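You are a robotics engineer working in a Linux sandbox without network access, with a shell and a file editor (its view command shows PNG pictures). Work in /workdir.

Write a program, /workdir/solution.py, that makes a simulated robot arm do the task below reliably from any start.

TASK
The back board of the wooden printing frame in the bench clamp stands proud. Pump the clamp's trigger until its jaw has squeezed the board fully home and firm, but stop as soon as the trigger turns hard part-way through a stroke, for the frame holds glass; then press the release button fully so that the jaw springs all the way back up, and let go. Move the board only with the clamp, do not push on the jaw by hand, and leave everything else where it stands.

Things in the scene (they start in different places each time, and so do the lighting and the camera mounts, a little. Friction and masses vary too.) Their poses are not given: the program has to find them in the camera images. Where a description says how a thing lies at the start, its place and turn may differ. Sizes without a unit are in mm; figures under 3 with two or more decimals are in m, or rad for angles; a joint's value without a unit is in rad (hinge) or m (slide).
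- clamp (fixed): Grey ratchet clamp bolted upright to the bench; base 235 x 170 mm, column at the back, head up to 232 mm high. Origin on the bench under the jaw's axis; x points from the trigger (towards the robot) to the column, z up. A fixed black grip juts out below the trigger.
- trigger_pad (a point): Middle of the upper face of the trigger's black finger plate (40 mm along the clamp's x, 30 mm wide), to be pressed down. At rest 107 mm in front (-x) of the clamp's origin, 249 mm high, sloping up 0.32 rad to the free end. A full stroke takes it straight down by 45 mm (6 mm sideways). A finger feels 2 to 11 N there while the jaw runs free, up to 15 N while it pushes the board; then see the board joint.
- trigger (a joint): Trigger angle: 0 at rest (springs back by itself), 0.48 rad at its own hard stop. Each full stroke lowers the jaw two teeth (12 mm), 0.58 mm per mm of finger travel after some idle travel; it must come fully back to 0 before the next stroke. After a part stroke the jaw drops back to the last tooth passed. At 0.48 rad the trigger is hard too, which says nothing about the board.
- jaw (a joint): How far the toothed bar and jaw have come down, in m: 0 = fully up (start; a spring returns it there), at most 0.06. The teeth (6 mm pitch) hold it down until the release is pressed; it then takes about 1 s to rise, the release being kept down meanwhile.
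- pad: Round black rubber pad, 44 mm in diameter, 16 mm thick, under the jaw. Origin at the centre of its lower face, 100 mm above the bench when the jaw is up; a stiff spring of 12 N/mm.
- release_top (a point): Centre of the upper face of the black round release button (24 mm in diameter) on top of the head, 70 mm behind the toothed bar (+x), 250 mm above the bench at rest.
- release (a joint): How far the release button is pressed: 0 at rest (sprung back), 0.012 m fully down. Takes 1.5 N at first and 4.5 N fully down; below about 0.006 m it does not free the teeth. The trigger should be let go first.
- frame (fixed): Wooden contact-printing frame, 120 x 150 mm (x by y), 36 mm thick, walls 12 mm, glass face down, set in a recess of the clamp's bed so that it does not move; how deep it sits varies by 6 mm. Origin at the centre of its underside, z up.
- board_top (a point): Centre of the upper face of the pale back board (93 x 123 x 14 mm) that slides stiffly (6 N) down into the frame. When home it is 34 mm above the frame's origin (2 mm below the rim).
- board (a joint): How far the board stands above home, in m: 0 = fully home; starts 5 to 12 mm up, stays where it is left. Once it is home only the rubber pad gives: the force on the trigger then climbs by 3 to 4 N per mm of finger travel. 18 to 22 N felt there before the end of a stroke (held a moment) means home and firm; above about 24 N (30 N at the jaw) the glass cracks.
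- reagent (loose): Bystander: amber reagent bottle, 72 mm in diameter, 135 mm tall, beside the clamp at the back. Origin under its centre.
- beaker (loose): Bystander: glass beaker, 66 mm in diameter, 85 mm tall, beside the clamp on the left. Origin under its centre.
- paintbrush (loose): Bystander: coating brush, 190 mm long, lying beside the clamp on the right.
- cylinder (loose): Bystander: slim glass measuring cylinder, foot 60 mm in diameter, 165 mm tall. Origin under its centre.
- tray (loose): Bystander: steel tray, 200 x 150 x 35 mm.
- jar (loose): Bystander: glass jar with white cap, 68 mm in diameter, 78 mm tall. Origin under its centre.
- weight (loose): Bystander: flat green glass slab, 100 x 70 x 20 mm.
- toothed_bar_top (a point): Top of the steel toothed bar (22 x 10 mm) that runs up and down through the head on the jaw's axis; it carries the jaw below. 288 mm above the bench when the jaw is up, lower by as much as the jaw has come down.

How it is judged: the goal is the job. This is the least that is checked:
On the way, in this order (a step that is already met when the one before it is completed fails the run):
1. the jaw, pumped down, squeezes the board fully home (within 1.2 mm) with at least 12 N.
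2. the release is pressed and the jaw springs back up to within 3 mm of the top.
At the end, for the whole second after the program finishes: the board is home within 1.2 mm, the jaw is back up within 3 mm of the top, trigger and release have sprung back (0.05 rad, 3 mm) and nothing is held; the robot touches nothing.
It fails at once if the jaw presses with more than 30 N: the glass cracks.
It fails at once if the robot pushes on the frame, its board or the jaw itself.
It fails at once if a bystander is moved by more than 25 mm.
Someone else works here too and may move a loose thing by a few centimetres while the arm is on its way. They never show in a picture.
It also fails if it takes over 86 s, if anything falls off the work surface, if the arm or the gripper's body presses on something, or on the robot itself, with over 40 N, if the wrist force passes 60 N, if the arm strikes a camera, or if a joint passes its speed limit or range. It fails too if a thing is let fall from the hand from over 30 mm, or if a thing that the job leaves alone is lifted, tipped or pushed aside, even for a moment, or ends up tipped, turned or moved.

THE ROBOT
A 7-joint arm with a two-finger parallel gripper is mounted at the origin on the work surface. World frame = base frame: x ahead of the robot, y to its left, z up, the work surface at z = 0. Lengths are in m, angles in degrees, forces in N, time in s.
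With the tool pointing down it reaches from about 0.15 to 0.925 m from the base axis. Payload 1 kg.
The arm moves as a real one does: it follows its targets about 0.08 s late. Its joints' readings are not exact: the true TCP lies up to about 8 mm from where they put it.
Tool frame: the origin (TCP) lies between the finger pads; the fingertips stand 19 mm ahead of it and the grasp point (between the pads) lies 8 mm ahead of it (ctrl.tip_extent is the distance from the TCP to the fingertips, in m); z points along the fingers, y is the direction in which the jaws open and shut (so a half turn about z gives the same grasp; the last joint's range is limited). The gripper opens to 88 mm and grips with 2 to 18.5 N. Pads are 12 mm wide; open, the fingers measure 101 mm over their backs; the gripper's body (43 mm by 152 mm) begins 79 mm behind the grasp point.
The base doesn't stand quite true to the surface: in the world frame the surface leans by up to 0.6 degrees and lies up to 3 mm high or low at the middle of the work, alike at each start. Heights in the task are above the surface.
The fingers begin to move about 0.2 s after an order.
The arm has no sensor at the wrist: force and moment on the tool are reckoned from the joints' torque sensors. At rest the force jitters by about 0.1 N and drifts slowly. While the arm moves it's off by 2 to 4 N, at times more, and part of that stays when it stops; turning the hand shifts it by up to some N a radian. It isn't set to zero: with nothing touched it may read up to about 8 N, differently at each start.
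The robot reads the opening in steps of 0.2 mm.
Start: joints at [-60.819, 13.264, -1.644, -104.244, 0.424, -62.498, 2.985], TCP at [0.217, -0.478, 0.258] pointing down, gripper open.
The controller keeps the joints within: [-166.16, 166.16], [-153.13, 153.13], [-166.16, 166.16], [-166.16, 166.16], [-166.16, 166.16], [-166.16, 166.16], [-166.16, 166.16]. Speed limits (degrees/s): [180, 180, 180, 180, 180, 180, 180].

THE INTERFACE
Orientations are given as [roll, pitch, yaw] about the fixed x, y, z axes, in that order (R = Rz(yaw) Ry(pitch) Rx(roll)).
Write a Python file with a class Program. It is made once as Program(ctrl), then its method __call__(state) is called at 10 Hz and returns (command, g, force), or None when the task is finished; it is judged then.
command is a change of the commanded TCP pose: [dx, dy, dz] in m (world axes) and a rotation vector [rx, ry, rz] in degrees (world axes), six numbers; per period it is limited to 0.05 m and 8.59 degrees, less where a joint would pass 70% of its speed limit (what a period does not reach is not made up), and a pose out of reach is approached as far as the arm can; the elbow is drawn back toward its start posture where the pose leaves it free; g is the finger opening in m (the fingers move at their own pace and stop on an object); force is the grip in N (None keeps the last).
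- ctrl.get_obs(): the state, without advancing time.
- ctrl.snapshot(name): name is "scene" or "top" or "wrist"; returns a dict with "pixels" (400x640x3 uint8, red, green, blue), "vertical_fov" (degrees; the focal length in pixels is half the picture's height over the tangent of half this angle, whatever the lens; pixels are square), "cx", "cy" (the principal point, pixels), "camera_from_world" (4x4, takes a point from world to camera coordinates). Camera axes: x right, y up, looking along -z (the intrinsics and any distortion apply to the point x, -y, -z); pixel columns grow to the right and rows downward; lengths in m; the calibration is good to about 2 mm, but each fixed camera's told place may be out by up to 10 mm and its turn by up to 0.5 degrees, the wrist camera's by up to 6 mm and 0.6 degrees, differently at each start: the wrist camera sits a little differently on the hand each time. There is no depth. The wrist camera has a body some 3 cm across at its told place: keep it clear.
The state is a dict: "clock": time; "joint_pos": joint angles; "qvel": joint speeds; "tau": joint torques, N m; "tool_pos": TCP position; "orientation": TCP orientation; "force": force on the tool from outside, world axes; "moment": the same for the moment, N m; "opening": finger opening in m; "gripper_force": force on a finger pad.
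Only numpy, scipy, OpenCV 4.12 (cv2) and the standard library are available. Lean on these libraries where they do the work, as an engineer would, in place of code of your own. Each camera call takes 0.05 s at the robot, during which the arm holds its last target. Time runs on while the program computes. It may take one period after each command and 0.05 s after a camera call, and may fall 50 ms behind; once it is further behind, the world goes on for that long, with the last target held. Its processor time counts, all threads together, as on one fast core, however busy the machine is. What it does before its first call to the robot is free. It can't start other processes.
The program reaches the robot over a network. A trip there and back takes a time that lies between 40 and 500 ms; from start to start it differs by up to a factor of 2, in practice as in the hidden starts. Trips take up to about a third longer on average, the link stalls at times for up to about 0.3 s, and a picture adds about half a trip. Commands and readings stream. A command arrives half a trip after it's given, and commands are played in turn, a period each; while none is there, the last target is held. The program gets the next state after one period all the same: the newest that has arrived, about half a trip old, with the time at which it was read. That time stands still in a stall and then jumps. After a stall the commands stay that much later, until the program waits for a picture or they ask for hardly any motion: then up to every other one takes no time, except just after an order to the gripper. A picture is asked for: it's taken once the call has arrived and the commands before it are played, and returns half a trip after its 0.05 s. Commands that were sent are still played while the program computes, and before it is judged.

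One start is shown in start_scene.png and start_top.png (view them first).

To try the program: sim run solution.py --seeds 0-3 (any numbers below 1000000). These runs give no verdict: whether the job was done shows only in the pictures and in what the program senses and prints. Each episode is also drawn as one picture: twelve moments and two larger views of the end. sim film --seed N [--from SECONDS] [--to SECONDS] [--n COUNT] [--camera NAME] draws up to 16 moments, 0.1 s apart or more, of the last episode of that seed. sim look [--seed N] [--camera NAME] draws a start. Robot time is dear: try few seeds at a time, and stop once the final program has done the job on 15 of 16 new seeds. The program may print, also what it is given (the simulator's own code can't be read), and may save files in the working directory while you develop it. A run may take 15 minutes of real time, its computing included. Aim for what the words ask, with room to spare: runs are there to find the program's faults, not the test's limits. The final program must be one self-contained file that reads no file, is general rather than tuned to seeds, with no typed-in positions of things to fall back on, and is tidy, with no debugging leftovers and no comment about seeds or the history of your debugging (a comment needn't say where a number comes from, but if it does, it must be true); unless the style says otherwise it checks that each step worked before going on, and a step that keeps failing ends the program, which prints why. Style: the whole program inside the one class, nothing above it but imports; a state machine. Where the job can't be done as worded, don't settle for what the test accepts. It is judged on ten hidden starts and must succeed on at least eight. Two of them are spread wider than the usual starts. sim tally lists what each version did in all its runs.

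View /workdir/start_scene.png

View /workdir/start_top.png

```bash
cd /workdir; ls -la; sim --help; sim run --help; sim look --help; sim film --help; nproc; python3 -V
```

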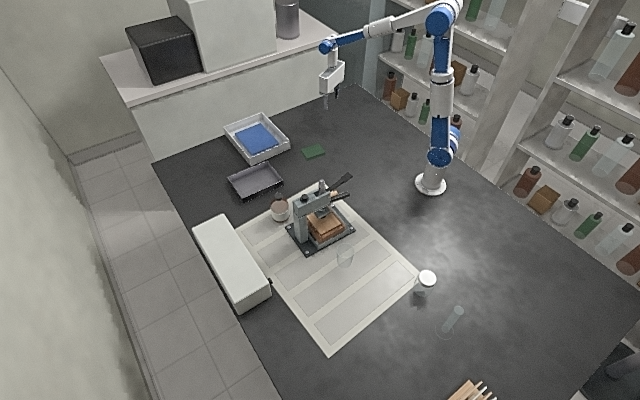

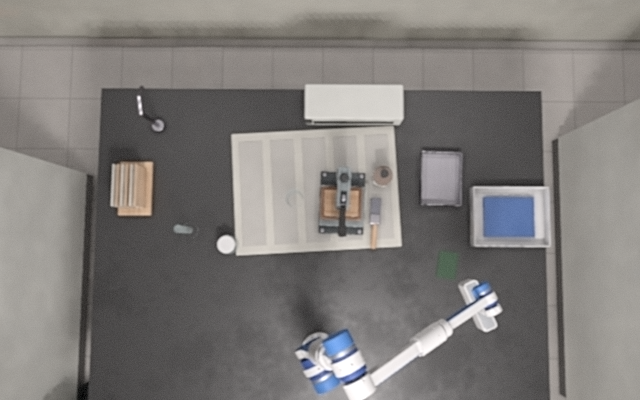

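```text
total 696
drwxr-xr-x  3 agent agent   4096 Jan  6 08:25 .
drwxr-xr-x 23 root  root    4096 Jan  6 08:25 ..
drwxr-xr-x  2 agent agent   4096 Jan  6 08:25 pics
-rw-r--r--  1 agent agent 374838 Jan  1  1970 start_scene.png
-rw-r--r--  1 agent agent 321180 Jan  1  1970 start_top.png
usage: sim [-h] {run,look,film,tally} ...

positional arguments:
  {run,look,film,tally}

options:
  -h, --help            show this help message and exit
usage: sim run [-h] [--seeds SEEDS] [--film] program

positional arguments:
  program

options:
  -h, --help     show this help message and exit
  --seeds SEEDS
  --film
usage: sim look [-h] [--seed SEED] [--camera CAMERA]

options:
  -h, --help       show this help message and exit
  --seed SEED
  --camera CAMERA
usage: sim film [-h] [--seed SEED] [--from START] [--to STOP] [--n N]
                [--camera CAMERA]

options:
  -h, --help       show this help message and exit
  --seed SEED
  --from START
  --to STOP
  --n N
  --camera CAMERA
4
Python 3.13.15
```

```bash
cd /workdir; for s in 1 2 3 4 5 6; do sim look --seed $s --camera top; done; sim look --seed 1 --camera wrist; sim look --seed 1; ls pics
```

```text
picture: /workdir/pics/look_1.png
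picture: /workdir/pics/look_2.png
picture: /workdir/pics/look_3.png
picture: /workdir/pics/look_4.png
picture: /workdir/pics/look_5.png
picture: /workdir/pics/look_6.png
picture: /workdir/pics/look_7.png
picture: /workdir/pics/look_8.png
look_1.png
look_2.png
look_3.png
look_4.png
look_5.png
look_6.png
look_7.png
look_8.png
```

```bash
cd /workdir; python3 -c "
import cv2,numpy as np
ims=[cv2.imread(f'pics/look_{i}.png') for i in range(1,9)]
print([i.shape for i in ims])
ims=[cv2.resize(i,(640,400)) for i in ims]
cv2.imwrite('m.png',np.vstack([np.hstack(ims[i:i+2]) for i in range(0,8,2)]))"
```

View /workdir/m.png

```text
[(400, 640, 3), (400, 640, 3), (400, 640, 3), (400, 640, 3), (400, 640, 3), (400, 640, 3), (400, 640, 3), (400, 640, 3)]
```

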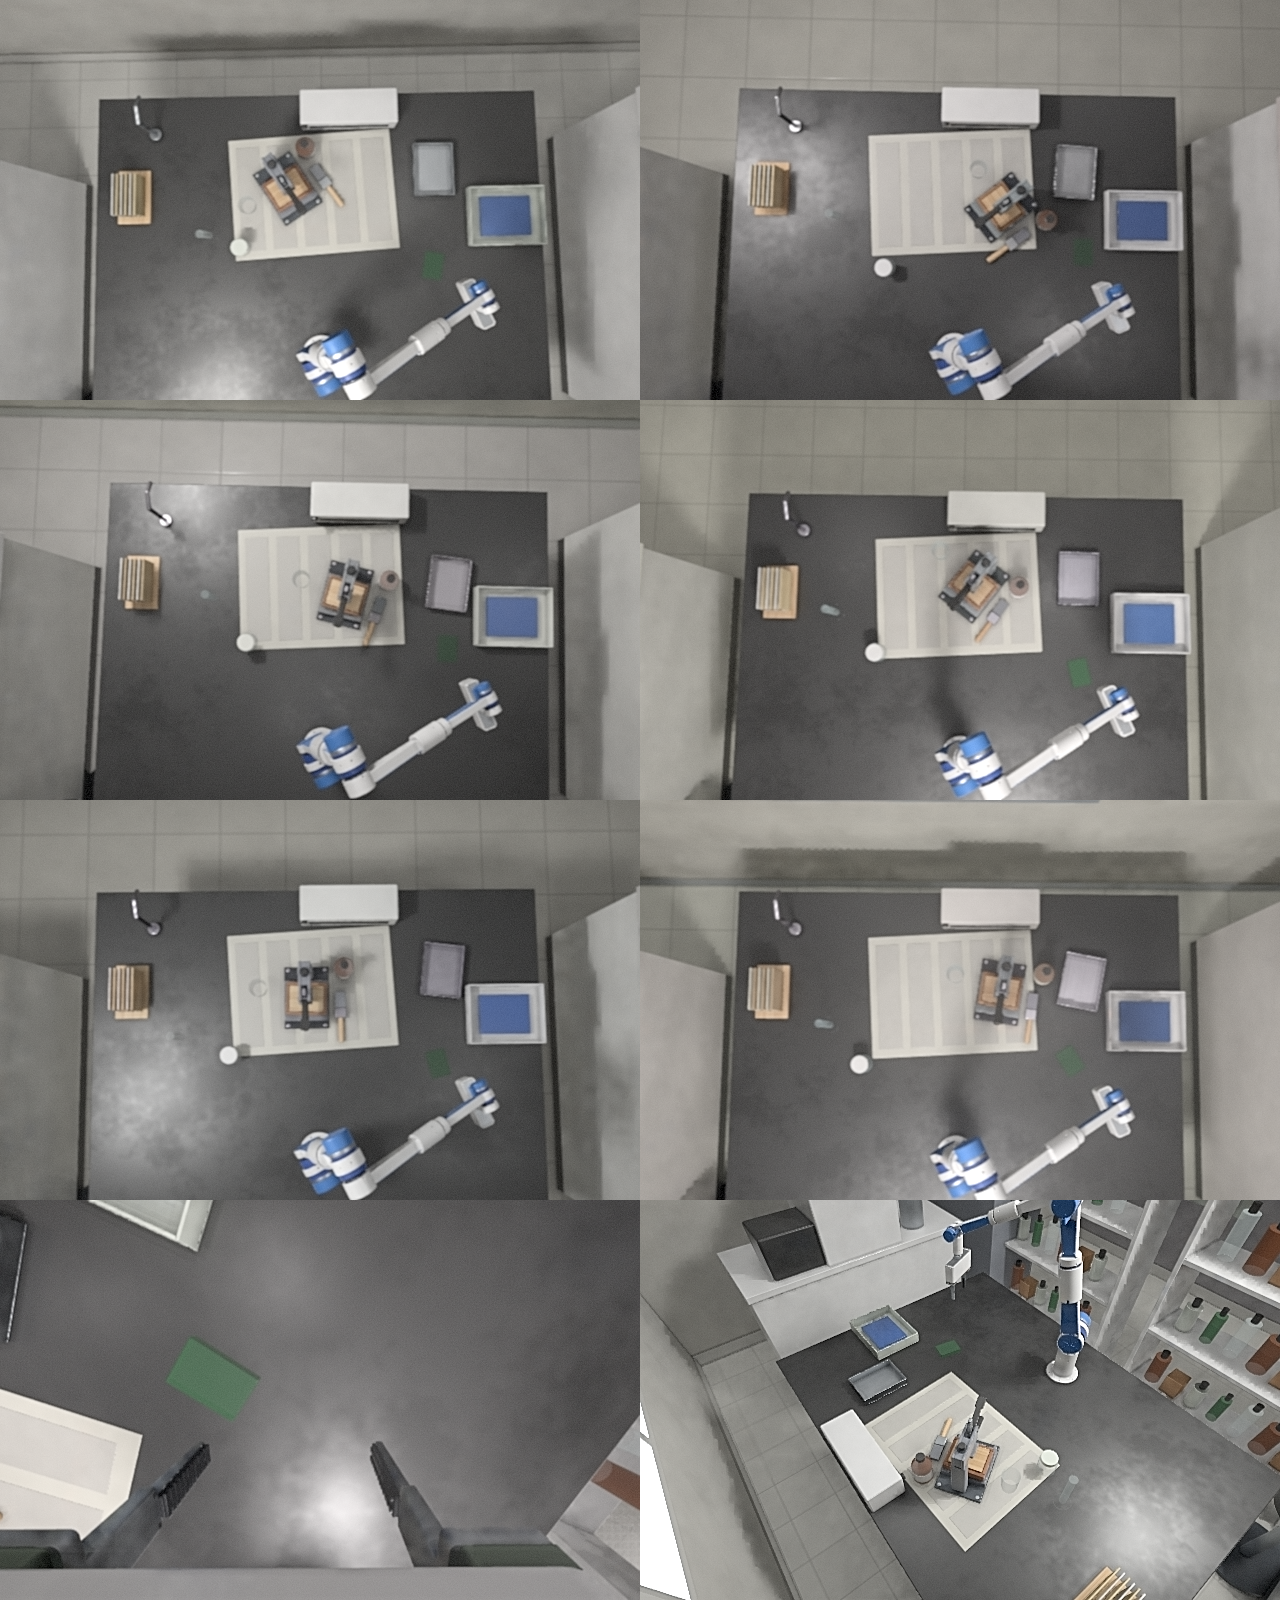

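```bash
cd /workdir; mkdir -p d; cat > p0.py <<'E'
import numpy as np, pickle, time
class Program:
    def __init__(s,c):
        s.c=c
        d={n:c.snapshot(n) for n in('top','scene','wrist')}
        d['obs']=c.get_obs()
        np.set_printoptions(precision=4,suppress=True)
        for n in('top','scene','wrist'):
            print(n,{k:v for k,v in d[n].items() if k!='pixels'}); print(np.linalg.inv(d[n]['camera_from_world']))
        print(d['obs'],c.tip_extent,[a for a in dir(c) if a[0]!='_'])
        pickle.dump(d,open('d/s0_%d.pkl'%time.time_ns(),'wb'))
    def __call__(s,st): return None
E
sim run p0.py --seeds 1; ls d
```

```text
seed 1: ran (3.33 s)
  peaks (forces smoothed over 0.04 s; joint_speed as a share of its limit): {'wrist_N': 0.01, 'joint_speed': 0.0}
  printed:
    top {'vertical_fov': 41.326152025546264, 'cx': 331.02096427337534, 'cy': 203.44854522229812, 'camera_from_world': array([[-0.02  , -0.9998, -0.0021, -0.0173],
           [ 0.9957, -0.0201,  0.0906, -0.549 ],
           [-0.0906, -0.0003,  0.9959, -1.9703],
           [ 0.    ,  0.    ,  0.    ,  1.    ]])}
    [[-0.02    0.9957 -0.0906  0.3678]
     [-0.9998 -0.0201 -0.0003 -0.029 ]
     [-0.0021  0.0906  0.9959  2.0119]
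     [ 0.      0.      0.      1.    ]]
    scene {'vertical_fov': 58.71446693987882, 'cx': 323.33429688214443, 'cy': 200.29196284654708, 'camera_from_world': array([[-0.793 ,  0.6092,  0.0024,  0.4395],
           [-0.4733, -0.6186,  0.6272,  0.1356],
           [ 0.3835,  0.4963,  0.7788, -1.5843],
           [ 0.    ,  0.    ,  0.    ,  1.    ]])}
    [[-0.793  -0.4733  0.3835  1.0203]
     [ 0.6092 -0.6186  0.4963  0.6025]
     [ 0.0024  0.6272  0.7788  1.1478]
     [ 0.      0.      0.      1.    ]]
    wrist {'vertical_fov': 69.46682121713688, 'cx': 317.3517929799297, 'cy': 194.80325563887746, 'camera_from_world': array([[-0.911 , -0.4123, -0.0011, -0.0105],
           [ 0.3982, -0.8791, -0.2619, -0.4726],
           [ 0.107 , -0.239 ,  0.9651, -0.5273],
           [ 0.    ,  0.    ,  0.    ,  1.    ]])}
    [[-0.911   0.3982  0.107   0.2351]
     [-0.4123 -0.8791 -0.239  -0.5459]
     [-0.0011 -0.2619  0.9651  0.3851]
     [ 0.      0.      0.      1.    ]]
    {'clock': 1.8083, 'joint_pos': array([ -60.8196,   13.3024,   -1.6404, -104.2963,    0.435 ,  -62.4946,
              2.9851]), 'qvel': array([-0.0295, -0.0078,  0.0226, -0.0194, -0.0016,  0.0917,  0.0186]), 'tau': array([  0.8805, -12.4392,   0.0878,   5.2064,  -0.0318,  -0.4   ,
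            -0.0301]), 'tool_pos': array([ 0.2167, -0.4777,  0.2568]), 'orientation': array([-179.9964,    0.0877,  -65.6026]), 'force': array([ 0.1655, -4.0746, -1.4816]), 'moment': array([ 0.0102,  0.0208, -0.0338]), 'gripper_force': 0.0, 'opening': 0.08806} 0.019 ['PlanningError', 'get_obs', 'snapshot', 'tip_extent']
1 run
s0_1799224010519856991.pkl
```

```bash
cd /workdir; cat > p1.py <<'E'
import numpy as np, pickle, time
from scipy.spatial.transform import Rotation as Ro
class Program:
    def __init__(s,c):
        s.c=c; s.st=c.get_obs(); s.p=s.st['tool_pos'].copy(); s.R=Ro.from_euler('xyz',s.st['orientation'],degrees=True)
        s.g=s.run(); s.log=[]; s.pics=[]
    def go(s,p,yaw,T,pitch=0):
        R=Ro.from_euler('z',yaw,degrees=True)*Ro.from_euler('y',pitch,degrees=True)*Ro.from_euler('x',180,degrees=True)
        d=np.r_[np.array(p)-s.p,(R*s.R.inv()).as_rotvec(degrees=True)]
        n=int(T*10); u=np.linspace(0,1,n+1); u=u*u*(3-2*u)
        for a in np.diff(u): yield d*a
        s.p=np.array(p); s.R=R
    def hold(s,n):
        for i in range(n): yield np.zeros(6)
    def snap(s,n='wrist'):
        s.pics.append((n,s.c.snapshot(n),s.c.get_obs(),s.p.copy()))
    def run(s):
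        s.snap('top'); s.snap('scene')
        t=s.pics[0][1]; M=np.linalg.inv(t['camera_from_world']); f=200/np.tan(np.radians(t['vertical_fov']/2))
        r=M[:3,:3]@[(284-t['cx'])/f,-(187-t['cy'])/f,-1]; o=M[:3,3]+r*(0.05-M[2,3])/r[2]; print(o)
        yaw=33; ex=np.array([np.cos(np.radians(yaw)),np.sin(np.radians(yaw)),0]); o[2]=0
        ey=np.cross([0,0,1],ex)
        yield from s.go(s.p+[0,0,.12],-65,1)
        yield from s.go(o-ex*.05+[0,0,.42],yaw,3)
        yield from s.hold(5); s.snap()
        for x,y,z in[(-.05,0,.34),(-.107,0,.30),(-.17,0,.30),(-.05,.09,.34),(-.05,-.09,.34),(.0,0,.34),(.07,0,.30)]:
            yield from s.go(o+ex*x+ey*y+[0,0,z],yaw,1.2)
            yield from s.hold(5); s.snap()
        s.snap('scene')
        pickle.dump((s.pics,s.log),open('d/p1.pkl','wb'))
    def __call__(s,st):
        s.st=st; s.log.append((st,s.p.copy()))
        c=next(s.g,None)
        return None if c is None else (c,0.0,18.5)
E
sim run p1.py --seeds 1; python3 -c "
import pickle,cv2,numpy as np
P,L=pickle.load(open('d/p1.pkl','rb'))
for n,s,o,p in P: print(n,o['clock'],o['tool_pos']-p,o['force'],o['orientation'],o['opening'])
ims=[s['pixels'][...,::-1] for n,s,o,p in P if n=='wrist']
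cv2.imwrite('m.png',np.vstack([np.hstack(ims[i:i+2]) for i in range(0,8,2)]))"
```

View /workdir/m.png

```text
seed 1: ran (25.75 s)
  peaks (forces smoothed over 0.04 s; joint_speed as a share of its limit): {'wrist_N': 0.89, 'joint_speed': 0.16}
  printed:
    [0.61131346 0.14560827 0.05      ]
seed 1 drawn, picture: /workdir/pics/film_2_1.png
1 run
top 0.45 [ 6.26711648e-07 -6.09654964e-07  2.05825838e-06] [ 0.17983061 -4.12268239 -1.40794952] [-1.79996603e+02  8.76207357e-02 -6.56023740e+01] 0.08806
scene 1.15 [ 9.84490823e-07 -2.63771733e-07  9.99478733e-07] [ 0.16912358 -4.08114259 -1.53767457] [-1.79996486e+02  8.76028802e-02 -6.56024574e+01] 0.08806
wrist 6.3917 [ 2.06827532e-05 -4.86948586e-04  7.29363544e-04] [-0.9481804   2.81811303 -1.4256611 ] [ 1.79992766e+02 -6.64113178e-02  3.29954506e+01] 0.000476
wrist 8.8417 [ 3.59045926e-05 -4.10168944e-04  6.41730418e-04] [ 0.44765044  2.91328001 -0.4810421 ] [ 1.79996307e+02 -7.64332796e-02  3.30011404e+01] 0.000476
wrist 11.3083 [-1.59726527e-05 -4.07267403e-04  7.58124425e-04] [ 1.98125852  2.82582863 -1.94174374] [ 1.79992044e+02 -9.11824966e-02  3.30029922e+01] 0.000476
wrist 13.825 [-0.00031004 -0.00045871  0.00054725] [ 1.86064523  3.37521104 -1.63597111] [-1.79995195e+02 -6.40297973e-02  3.30031686e+01] 0.000476
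wrist 16.275 [ 7.64627112e-05 -3.79712485e-04  7.20101297e-04] [-0.59403953  2.58001373 -2.04358711] [ 1.79994059e+02 -8.06594934e-02  3.30004624e+01] 0.000476
wrist 18.7417 [ 0.00049898 -0.00036039  0.00079587] [ 0.90677186  1.94983859 -1.42224991] [ 1.79987566e+02 -1.04288279e-01  3.30055223e+01] 0.000476
wrist 21.1167 [ 9.31704944e-05 -1.38182564e-04  7.22906265e-04] [ 1.5229412   1.31331159 -1.60379834] [ 1.79997279e+02 -8.81490368e-02  3.30170136e+01] 0.000476
wrist 23.6 [6.53427489e-05 2.95275653e-05 5.92517536e-04] [ 1.04312724  3.42259007 -0.58126888] [-1.79995632e+02 -8.58667324e-02  3.30332888e+01] 0.000476
scene 24.2417 [ 0.00011163 -0.00032071  0.00060362] [ 0.98282673  3.55983847 -0.27674606] [-1.79999682e+02 -8.34337284e-02  3.30050362e+01] 0.000476
```

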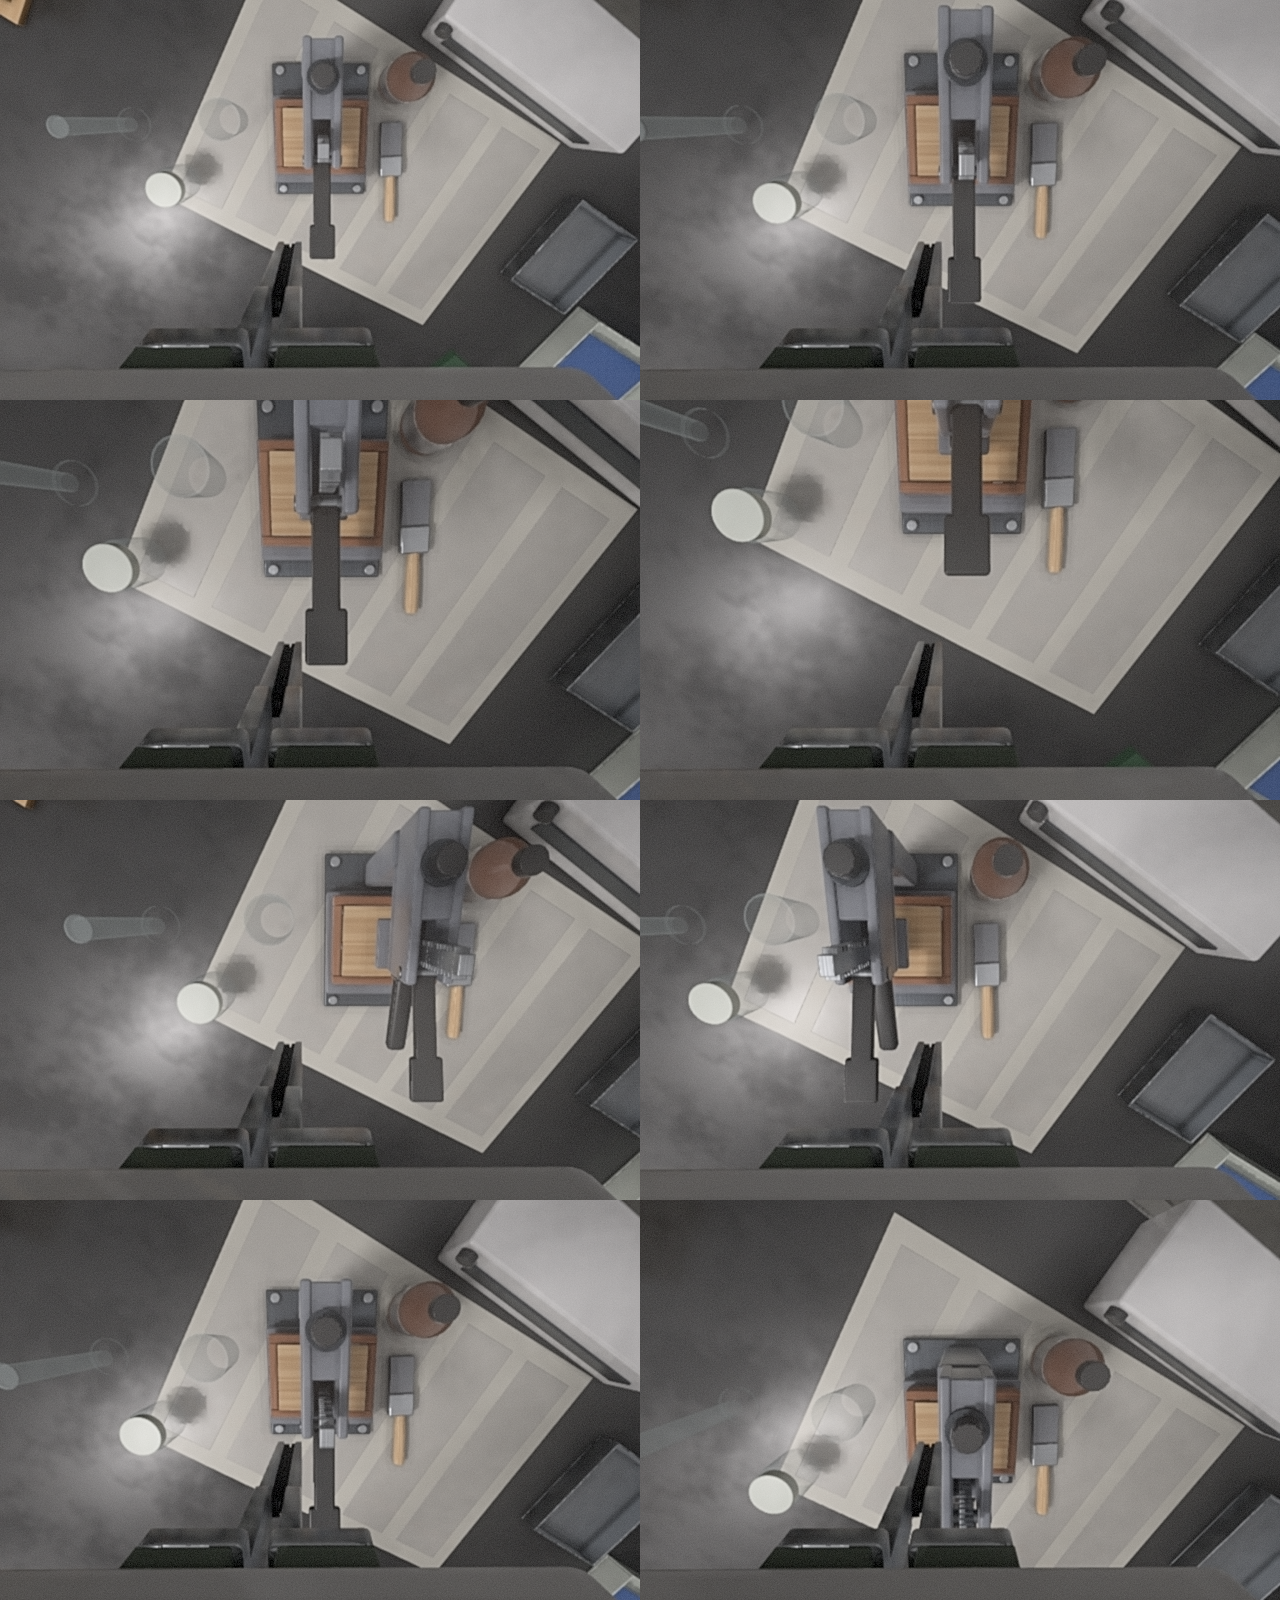

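```bash
cd /workdir; cat > u.py <<'E'
import pickle,cv2,numpy as np
from scipy.spatial.transform import Rotation as Ro
np.set_printoptions(precision=4,suppress=True,linewidth=160)
def proj(s,P):
    M=np.array(s['camera_from_world']); q=np.atleast_2d(P)@M[:3,:3].T+M[:3,3]; f=200/np.tan(np.radians(s['vertical_fov']/2))
    return np.c_[s['cx']+f*q[:,0]/-q[:,2],s['cy']-f*q[:,1]/-q[:,2]]
def ray(s,uv):
    M=np.linalg.inv(s['camera_from_world']); f=200/np.tan(np.radians(s['vertical_fov']/2))
    r=M[:3,:3]@[(uv[0]-s['cx'])/f,-(uv[1]-s['cy'])/f,-1]; return M[:3,3],r/np.linalg.norm(r)
def crop(im,x0,y0,w,h,k):
    return cv2.resize(np.ascontiguousarray(im[y0:y0+h,x0:x0+w,::-1]),None,fx=k,fy=k,interpolation=cv2.INTER_CUBIC)
E
python3 -c "
from u import *
P,L=pickle.load(open('d/p1.pkl','rb'))
for n,s,o,p in P[2:-1]:
  R=Ro.from_euler('xyz',o['orientation'],degrees=True).as_matrix(); M=np.linalg.inv(s['camera_from_world'])
  print(R.T@(M[:3,3]-o['tool_pos']),Ro.from_matrix(R.T@M[:3,:3]).as_euler('xyz',degrees=True),proj(s,o['tool_pos']+R@[.006,0,.019]))
a=crop(P[3][1]['pixels'],240,0,160,320,4);b=crop(P[6][1]['pixels'],260,0,240,320,4)
cv2.imwrite('m.png',np.hstack([a,b]))
cv2.imwrite('m2.png',np.hstack([crop(P[0][1]['pixels'],230,130,120,120,6),crop(P[1][1]['pixels'],270,190,120,120,6)]))
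"
```

View /workdir/m.png

View /workdir/m2.png

```text
[ 0.0693  0.0115 -0.1285] [164.912   -0.0511  90.05  ] [[296.8319 236.1243]]
[ 0.0693  0.0114 -0.1283] [164.8867  -0.0649  90.0435] [[297.0526 236.109 ]]
[ 0.069   0.0112 -0.1287] [164.9158  -0.0509  90.0422] [[297.3219 235.3887]]
[ 0.0693  0.0114 -0.1288] [164.9411  -0.0447  90.0428] [[297.0679 236.0267]]
[ 0.0694  0.0114 -0.1285] [164.9084  -0.054   90.0522] [[296.9704 236.2137]]
[ 0.0695  0.0113 -0.128 ] [164.8757  -0.0742  90.0278] [[297.1102 236.5859]]
[ 0.0696  0.011  -0.1284] [164.9086  -0.0584  90.002 ] [[297.5817 236.6217]]
[ 0.0694  0.0115 -0.1284] [164.9054  -0.0524  90.0501] [[296.7901 236.2401]]
```

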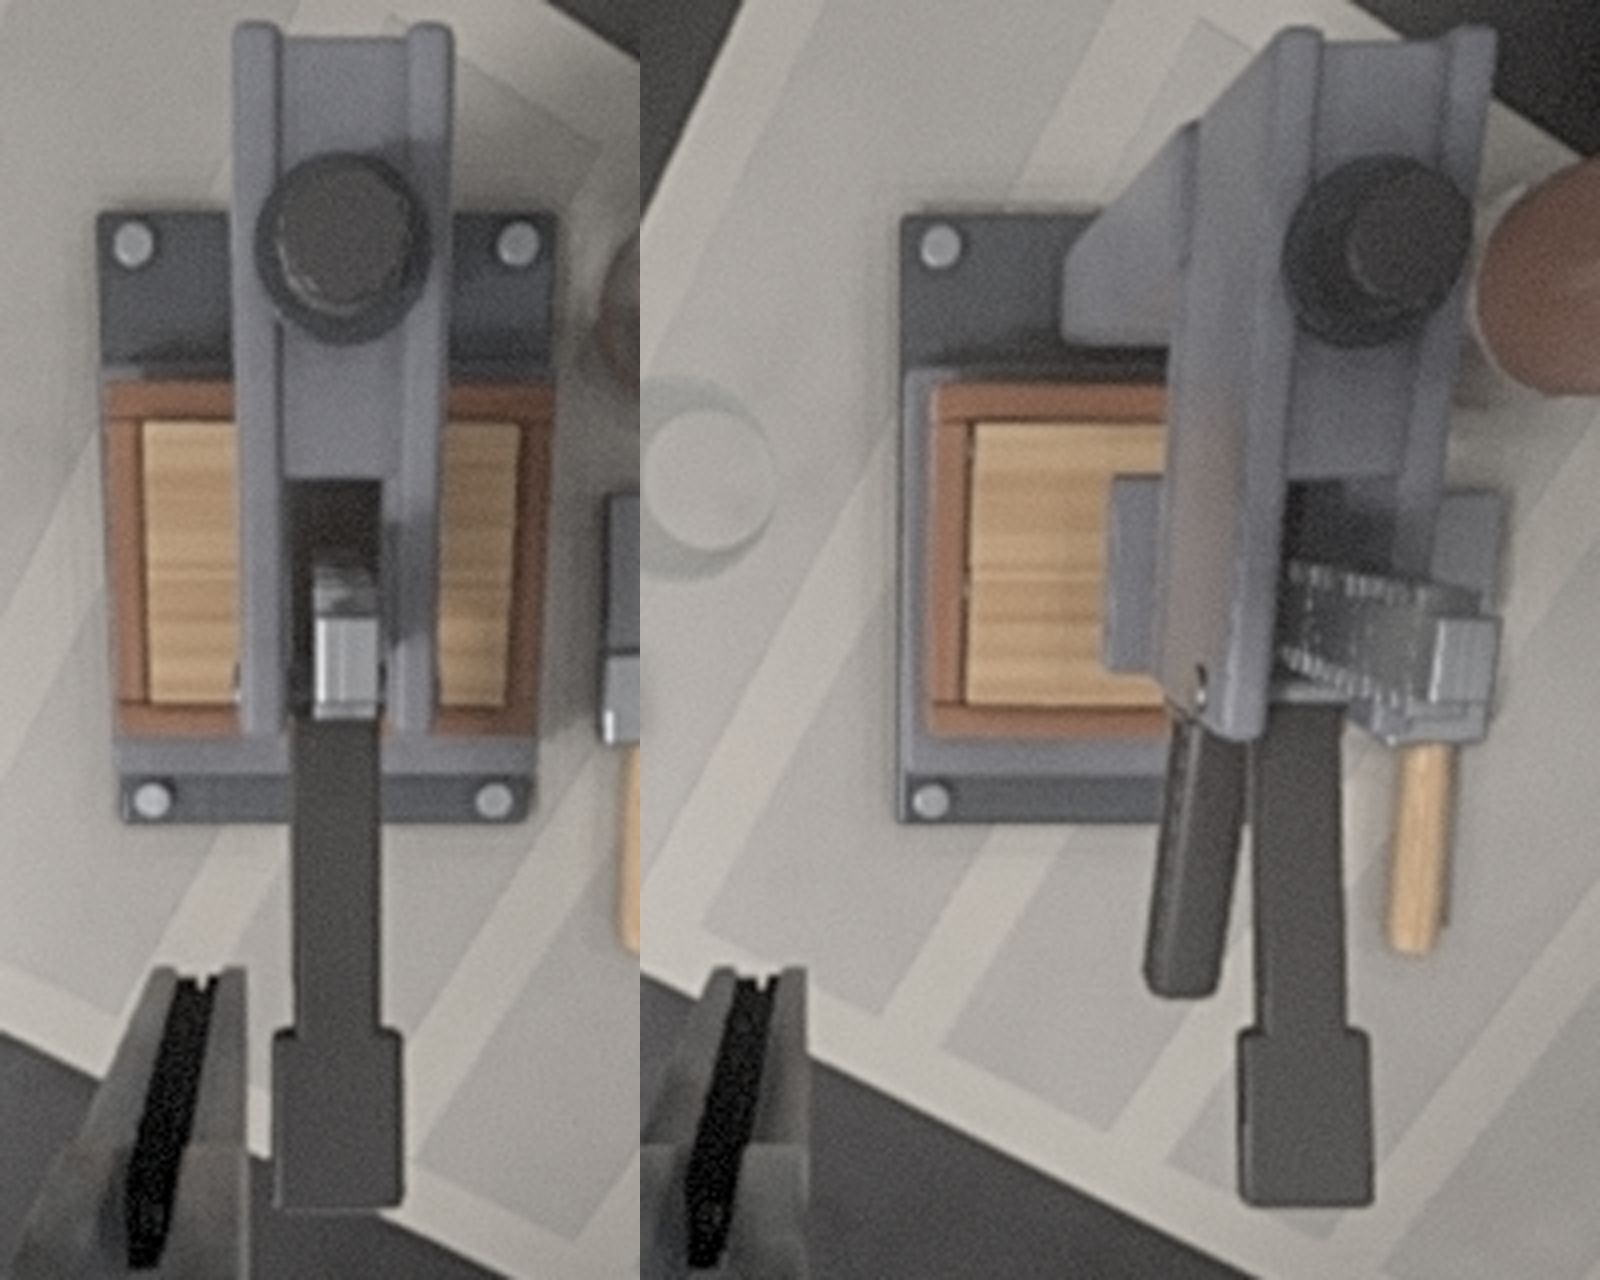

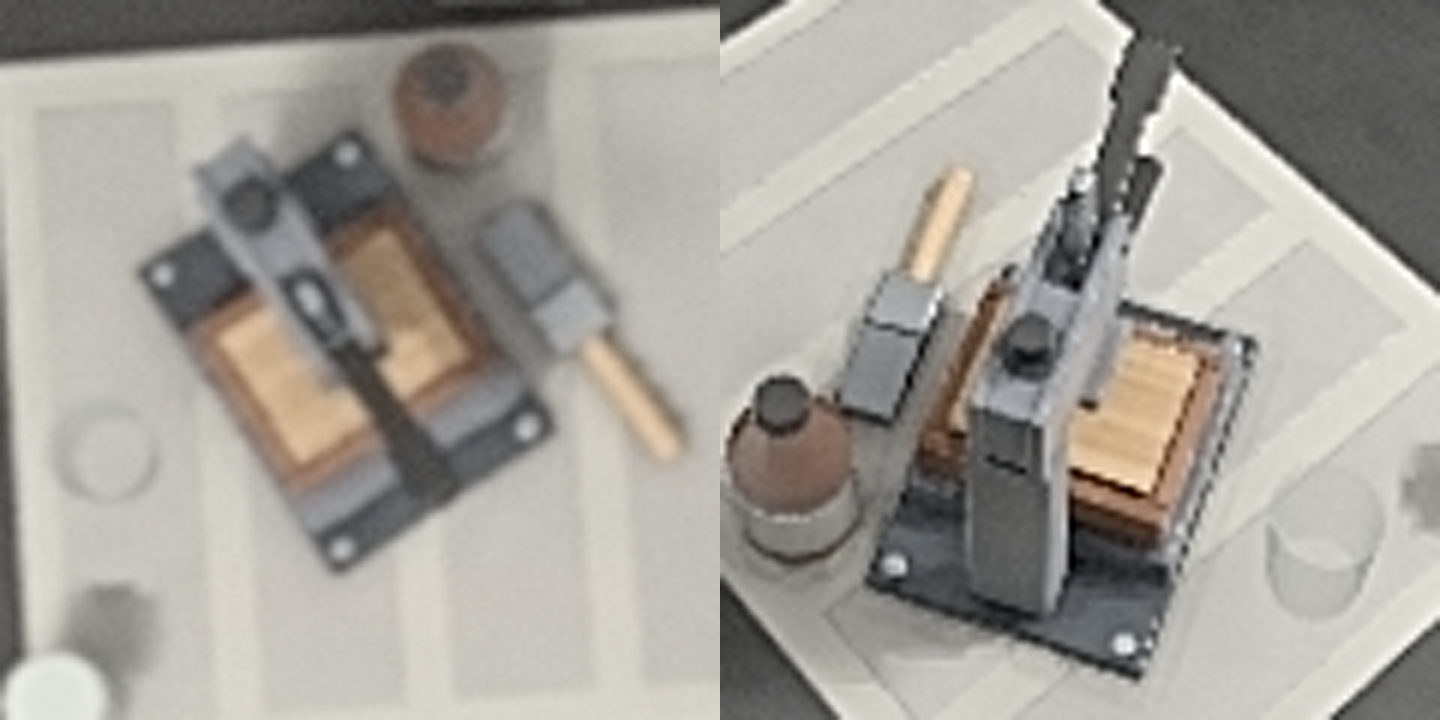

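```bash
cd /workdir; cat > ba.py <<'E'
from u import *
from scipy.optimize import least_squares
P,L=pickle.load(open('d/p1.pkl','rb'))
W=[s for n,s,o,p in P if n=='wrist']
# rough bolt pixels (back-left, back-right, front-left, front-right)
B=[[(279,70),(362,70),(283,188),(358,188)],[(273,61),(369,61),(278,200),(363,200)],[(267,8),(378,7),(272,170),(371,170)],[None,None,(271,126),(372,125)],
[(334,61),None,(332,200),None],[None,(309,61),None,(308,200)],[(275,98),(368,98),(279,229),(363,229)],[(272,147),(371,147),None,None]]
def cen(im,p):
    g=im.astype(float).mean(2); p=np.array(p,float)
    for i in range(3):
        x,y=np.round(p).astype(int); w=g[max(y-7,0):y+8,x-7:x+8]; Y,X=np.mgrid[max(y-7,0):y+8,x-7:x+8]
        m=(X-p[0])**2+(Y-p[1])**2<=6.2**2; t=(np.percentile(w[m],15)+np.percentile(w[m],90))/2
        a=np.clip((w-t)/10+.5,0,1)*m; p=np.array([(a*X).sum(),(a*Y).sum()])/a.sum()
    return p
obs=[(i,j,cen(W[i]['pixels'],b)) for i,r in enumerate(B) for j,b in enumerate(r) if b]
c=lambda x,y:np.array([240+(x+.5)/4-.5,(y+.5)/4-.5]); d=lambda x,y:np.array([260+(x-640+.5)/4-.5,(y+.5)/4-.5])
names='b0 b1 b2 b3 ring top bar pl0 pl1 pl2 pl3 base0 base1 base2 base3 head0 head1 hf0 hf1 fr0 fr2 bd0 bd2 slot0 slot1'.split()
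ex={1:dict(ring=(343,248),top=(344,243),bar=(346,661),pl0=(272,1028),pl1=(403,1028),pl2=(274,1208),pl3=(403,1208),base0=(97,212),base2=(121,823),head0=(234,23),head1=(454,25),hf0=(243,733),fr0=(106,383),fr2=(119,735),bd0=(143,422),bd2=(152,703),slot0=(282,479),slot1=(383,479)),
4:dict(ring=(1378,250),top=(1408,245),bar=(1466,660),pl0=(1238,1028),pl1=(1371,1028),pl2=(1242,1206),pl3=(1374,1206),base0=(901,214),base2=(897,823),head0=(1280,27),head1=(1497,29),hf0=(1226,738),fr0=(934,384),fr2=(928,735),bd0=(974,423),bd2=(967,704),slot0=(1288,479))}
for i,e in ex.items():
    for k,v in e.items(): obs.append((i,names.index(k),(c if i==1 else d)(*v)))
for i,e in {0:dict(ring=(322.5,76),pl2=(310,258.5),pl3=(334.5,258.5)),2:dict(pl2=(305.5,264),pl3=(346.5,264)),3:dict(pl2=(305,175),pl3=(349,175)),6:dict(ring=(326,130)),7:dict(ring=(327.5,231))}.items():
    for k,v in e.items(): obs.append((i,names.index(k),np.array(v)))
def pr(x,i,X):
    s=W[i]; M=s['camera_from_world']; q=M[:3,:3]@X+M[:3,3]; q=Ro.from_rotvec(x[:3]).apply(q)+x[3:6]
    f=200/np.tan(np.radians(s['vertical_fov']/2))*(1+x[7]); u=np.array([q[0],-q[1]])/-q[2]; u=u*(1+x[6]*u@u)
    return np.array([s['cx'],s['cy']])-.5+f*u
def res(x):
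    X=x[8:].reshape(-1,3)
    return np.concatenate([pr(x,i,X[j])-p for i,j,p in obs]+[x[:3]/.01*.3,x[3:6]/.003*.3,[x[7]/.01*.3],1e-3*(X-[.61,.145,.1]).ravel()])
r=least_squares(res,np.r_[np.zeros(8),np.tile([.61,.145,.1],len(names))]); x=r.x
print(x[:8],np.std(r.fun[:2*len(obs)]))
X=x[8:].reshape(-1,3); e=(X[0]+X[1]-X[2]-X[3]); e/=np.linalg.norm(e); ey=X[0]-X[1]+X[2]-X[3]; ey-=e*(e@ey); ey/=np.linalg.norm(ey); R=np.array([e,ey,np.cross(e,ey)]); print(R)
Y=(X-X[5])@R.T+[.07,0,.25]; print(X[5])
for n,y in zip(names,Y): print(n,(y*1000).round(1))
E
python3 ba.py
```

```text
[-0.0061  0.0041  0.0008 -0.     -0.0001  0.0001 -0.0036  0.0087] 0.2125430961726798
[[ 0.84    0.5426 -0.0051]
 [-0.5426  0.8399 -0.0118]
 [-0.0021  0.0126  0.9999]]
[0.6707 0.1618 0.245 ]
b0 [111.9  72.4  17.6]
b1 [112.  -67.4  16.8]
b2 [-98.2  72.3  16.8]
b3 [-97.8 -67.3  17.6]
ring [ 71.7  -0.4 236.4]
top [ 70.   0. 250.]
bar [  1.3  -0.2 288.9]
pl0 [-88.2  14.2 238.5]
pl1 [-87.4 -14.6 239.7]
pl2 [-125.1   13.7  250.3]
pl3 [-124.8  -14.6  250.7]
base0 [124.5  86.4   8.1]
base1 [ 10.6  20.5 105. ]
base2 [-109.1   86.1   10.1]
base3 [ 10.6  20.5 105. ]
head0 [110.7  20.3 231.7]
head1 [110.8 -20.4 230.6]
hf0 [-23.3  20.2 232.6]
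hf1 [ 10.6  20.5 105. ]
fr0 [60.6 75.8 63.8]
fr2 [-60.   76.1  63.7]
bd0 [47.7 62.7 71.5]
bd2 [-47.1  62.8  70.6]
slot0 [ 29.5  11.7 232.3]
slot1 [ 29.5 -15.2 106.9]
```

```bash
cd /workdir; python3 -c "import matplotlib; print(matplotlib.__version__)"; python3 -c "
from u import *
P,L=pickle.load(open('d/p1.pkl','rb'))
for s,p in L[40:100]: print(round(s['clock'],3),p*1000,s['tool_pos']*1000,s['force'].round(2))
"; for s in $(seq 7 30); do sim look --seed $s --camera top; done | tail -1
```

```text
5.167 [ 216.7467 -477.7361  376.7755] [538.0327  69.4041 417.6347] [ 1.14  2.83 -1.1 ]
5.267 [569.3799 118.3763 420.    ] [547.5313  85.5734 418.7677] [ 0.9   2.79 -1.77]
5.275 [569.3799 118.3763 420.    ] [548.2641  86.8075 418.8551] [ 1.68  2.24 -1.86]
5.375 [569.3799 118.3763 420.    ] [556.4269 100.0455 419.7828] [ 0.96  2.36 -1.29]
5.442 [569.3799 118.3763 420.    ] [560.8303 107.6286 420.1749] [ 0.42  1.9  -0.98]
5.533 [569.3799 118.3763 420.    ] [565.4594 114.3285 420.461 ] [ 1.48  3.27 -1.6 ]
6.492 [569.3799 118.3763 420.    ] [569.3989 117.8971 420.7293] [-0.81  2.83 -1.66]
6.592 [569.3799 118.3763 420.    ] [569.3997 117.894  420.7316] [-0.62  2.89 -1.61]
6.692 [569.3799 118.3763 420.    ] [569.3996 117.895  420.7286] [-0.63  3.   -1.42]
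6.8 [569.3799 118.3763 420.    ] [569.4328 117.9061 420.7307] [-0.44  3.   -1.65]
6.9 [569.3799 118.3763 420.    ] [569.5516 118.3143 420.5506] [-0.07  2.97 -1.72]
6.983 [569.3799 118.3763 420.    ] [570.0865 118.3456 419.6909] [ 1.03  3.04 -0.82]
7.083 [569.3799 118.3763 420.    ] [570.1722 117.9122 416.118 ] [ 0.74  1.96 -1.3 ]
7.192 [569.3799 118.3763 420.    ] [570.0182 118.1021 409.7433] [ 0.93  2.35 -0.99]
7.258 [569.3799 118.3763 420.    ] [569.8188 118.0644 404.2696] [ 0.71  2.77 -1.14]
7.342 [569.3799 118.3763 420.    ] [569.651  118.0175 396.6637] [ 1.17  2.98 -0.49]
7.483 [569.3799 118.3763 420.    ] [569.359  117.9769 382.9226] [ 0.67  3.56 -1.02]
7.583 [569.3799 118.3763 420.    ] [569.5444 118.0623 378.3934] [ 0.98  2.91 -0.43]
7.683 [569.3799 118.3763 340.    ] [569.8407 118.2348 370.3689] [ 1.5   2.73 -0.54]
7.8 [569.3799 118.3763 340.    ] [569.3874 117.8989 358.9591] [ 1.12  2.8  -0.82]
7.9 [569.3799 118.3763 340.    ] [569.3469 117.9054 351.066 ] [ 1.09  2.54 -1.28]
8.0 [569.3799 118.3763 340.    ] [569.3568 117.9505 345.1772] [ 1.87  2.4  -0.62]
8.083 [569.3799 118.3763 340.    ] [569.3479 117.961  342.0416] [ 0.91  3.15 -0.51]
8.967 [569.3799 118.3763 340.    ] [569.4468 117.9713 340.6766] [ 0.34  2.91 -0.58]
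9.067 [569.3799 118.3763 340.    ] [569.4643 117.9715 340.6977] [ 0.33  2.95 -0.64]
9.175 [569.3799 118.3763 340.    ] [569.4742 117.9759 340.709 ] [ 0.47  2.72 -0.58]
9.25 [569.3799 118.3763 340.    ] [569.4802 117.9784 340.7147] [ 0.5   2.89 -0.59]
9.35 [569.3799 118.3763 340.    ] [569.4898 118.0146 340.712 ] [ 0.35  2.79 -0.54]
9.45 [569.3799 118.3763 340.    ] [569.6369 117.8562 340.5134] [ 0.77  2.39 -0.46]
9.55 [569.3799 118.3763 340.    ] [567.5299 116.1483 337.8565] [ 1.26  3.54 -1.  ]
9.667 [569.3799 118.3763 340.    ] [564.6879 114.568  335.5194] [ 2.05  3.19 -0.81]
9.733 [569.3799 118.3763 340.    ] [561.6456 112.7226 333.2869] [ 1.13  3.47 -0.33]
9.833 [569.3799 118.3763 340.    ] [556.1829 109.2078 329.1665] [ 1.02  2.67 -1.34]
9.942 [569.3799 118.3763 340.    ] [549.8426 105.1564 324.167 ] [ 0.8   2.58 -1.69]
10.042 [569.3799 118.3763 340.    ] [543.8405 101.2981 319.2787] [ 1.79  2.64 -0.61]
10.15 [521.5757  87.3319 300.    ] [537.4956  97.1948 314.0348] [ 2.19  3.05 -0.58]
10.233 [521.5757  87.3319 300.    ] [532.9198  94.2454 310.273 ] [ 1.17  2.75 -1.89]
10.333 [521.5757  87.3319 300.    ] [528.1941  91.178  306.3281] [ 1.12  3.18 -1.4 ]
10.467 [521.5757  87.3319 300.    ] [523.6765  88.2262 302.5137] [ 2.    3.72 -0.88]
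10.558 [521.5757  87.3319 300.    ] [522.0527  87.1696 301.1532] [ 1.45  3.77 -1.33]
11.383 [521.5757  87.3319 300.    ] [521.6083  86.9361 300.7377] [ 2.21  2.98 -1.78]
11.442 [521.5757  87.3319 300.    ] [521.6368  86.9406 300.7307] [ 2.08  2.75 -1.8 ]
11.542 [521.5757  87.3319 300.    ] [521.6674  86.9482 300.725 ] [ 2.06  2.9  -1.79]
11.692 [521.5757  87.3319 300.    ] [521.6893  86.9533 300.7244] [ 2.08  2.77 -1.85]
11.783 [521.5757  87.3319 300.    ] [521.6714  86.971  300.7226] [ 1.98  2.63 -1.96]
11.883 [521.5757  87.3319 300.    ] [521.5239  86.4378 300.6769] [ 2.7   2.64 -2.1 ]
11.983 [521.5757  87.3319 300.    ] [518.6568  84.4813 300.3711] [ 1.61  2.57 -1.45]
12.075 [521.5757  87.3319 300.    ] [514.2376  81.7688 300.3644] [ 1.86  2.73 -1.09]
12.175 [521.5757  87.3319 300.    ] [508.779   78.3391 300.6258] [ 1.24  3.02 -2.38]
12.308 [521.5757  87.3319 300.    ] [506.0628  76.7808 300.8438] [ 1.74  3.33 -0.75]
12.383 [521.5757  87.3319 300.    ] [501.402   73.8471 300.6057] [ 1.51  2.98 -2.04]
12.483 [521.5757  87.3319 300.    ] [494.9177  69.482  300.6915] [ 1.3   3.61 -1.  ]
12.617 [468.7395  53.0196 300.    ] [486.9216  64.3495 300.8075] [ 1.33  3.84 -0.86]
12.7 [468.7395  53.0196 300.    ] [481.8215  61.0209 300.8133] [ 0.92  3.4  -1.3 ]
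12.8 [468.7395  53.0196 300.    ] [476.5201  57.567  300.838 ] [ 0.84  3.17 -2.06]
12.9 [468.7395  53.0196 300.    ] [472.3913  54.8895 300.8431] [ 2.17  3.49 -2.09]
13.0 [468.7395  53.0196 300.    ] [469.7761  53.1936 300.8351] [ 1.75  1.95 -1.34]
13.925 [468.7395  53.0196 300.    ] [468.6558  52.6022 300.6446] [ 1.42  3.48 -2.02]
14.025 [468.7395  53.0196 300.    ] [468.7538  52.6196 300.6786] [ 1.53  3.32 -1.86]
14.117 [468.7395  53.0196 300.    ] [468.7951  52.6271 300.6912] [ 1.43  3.41 -1.76]
picture: /workdir/pics/look_32.png
Traceback (most recent call last):
  File "<string>", line 1, in <module>
    import matplotlib; print(matplotlib.__version__)
    ^^^^^^^^^^^^^^^^^
ModuleNotFoundError: No module named 'matplotlib'
```

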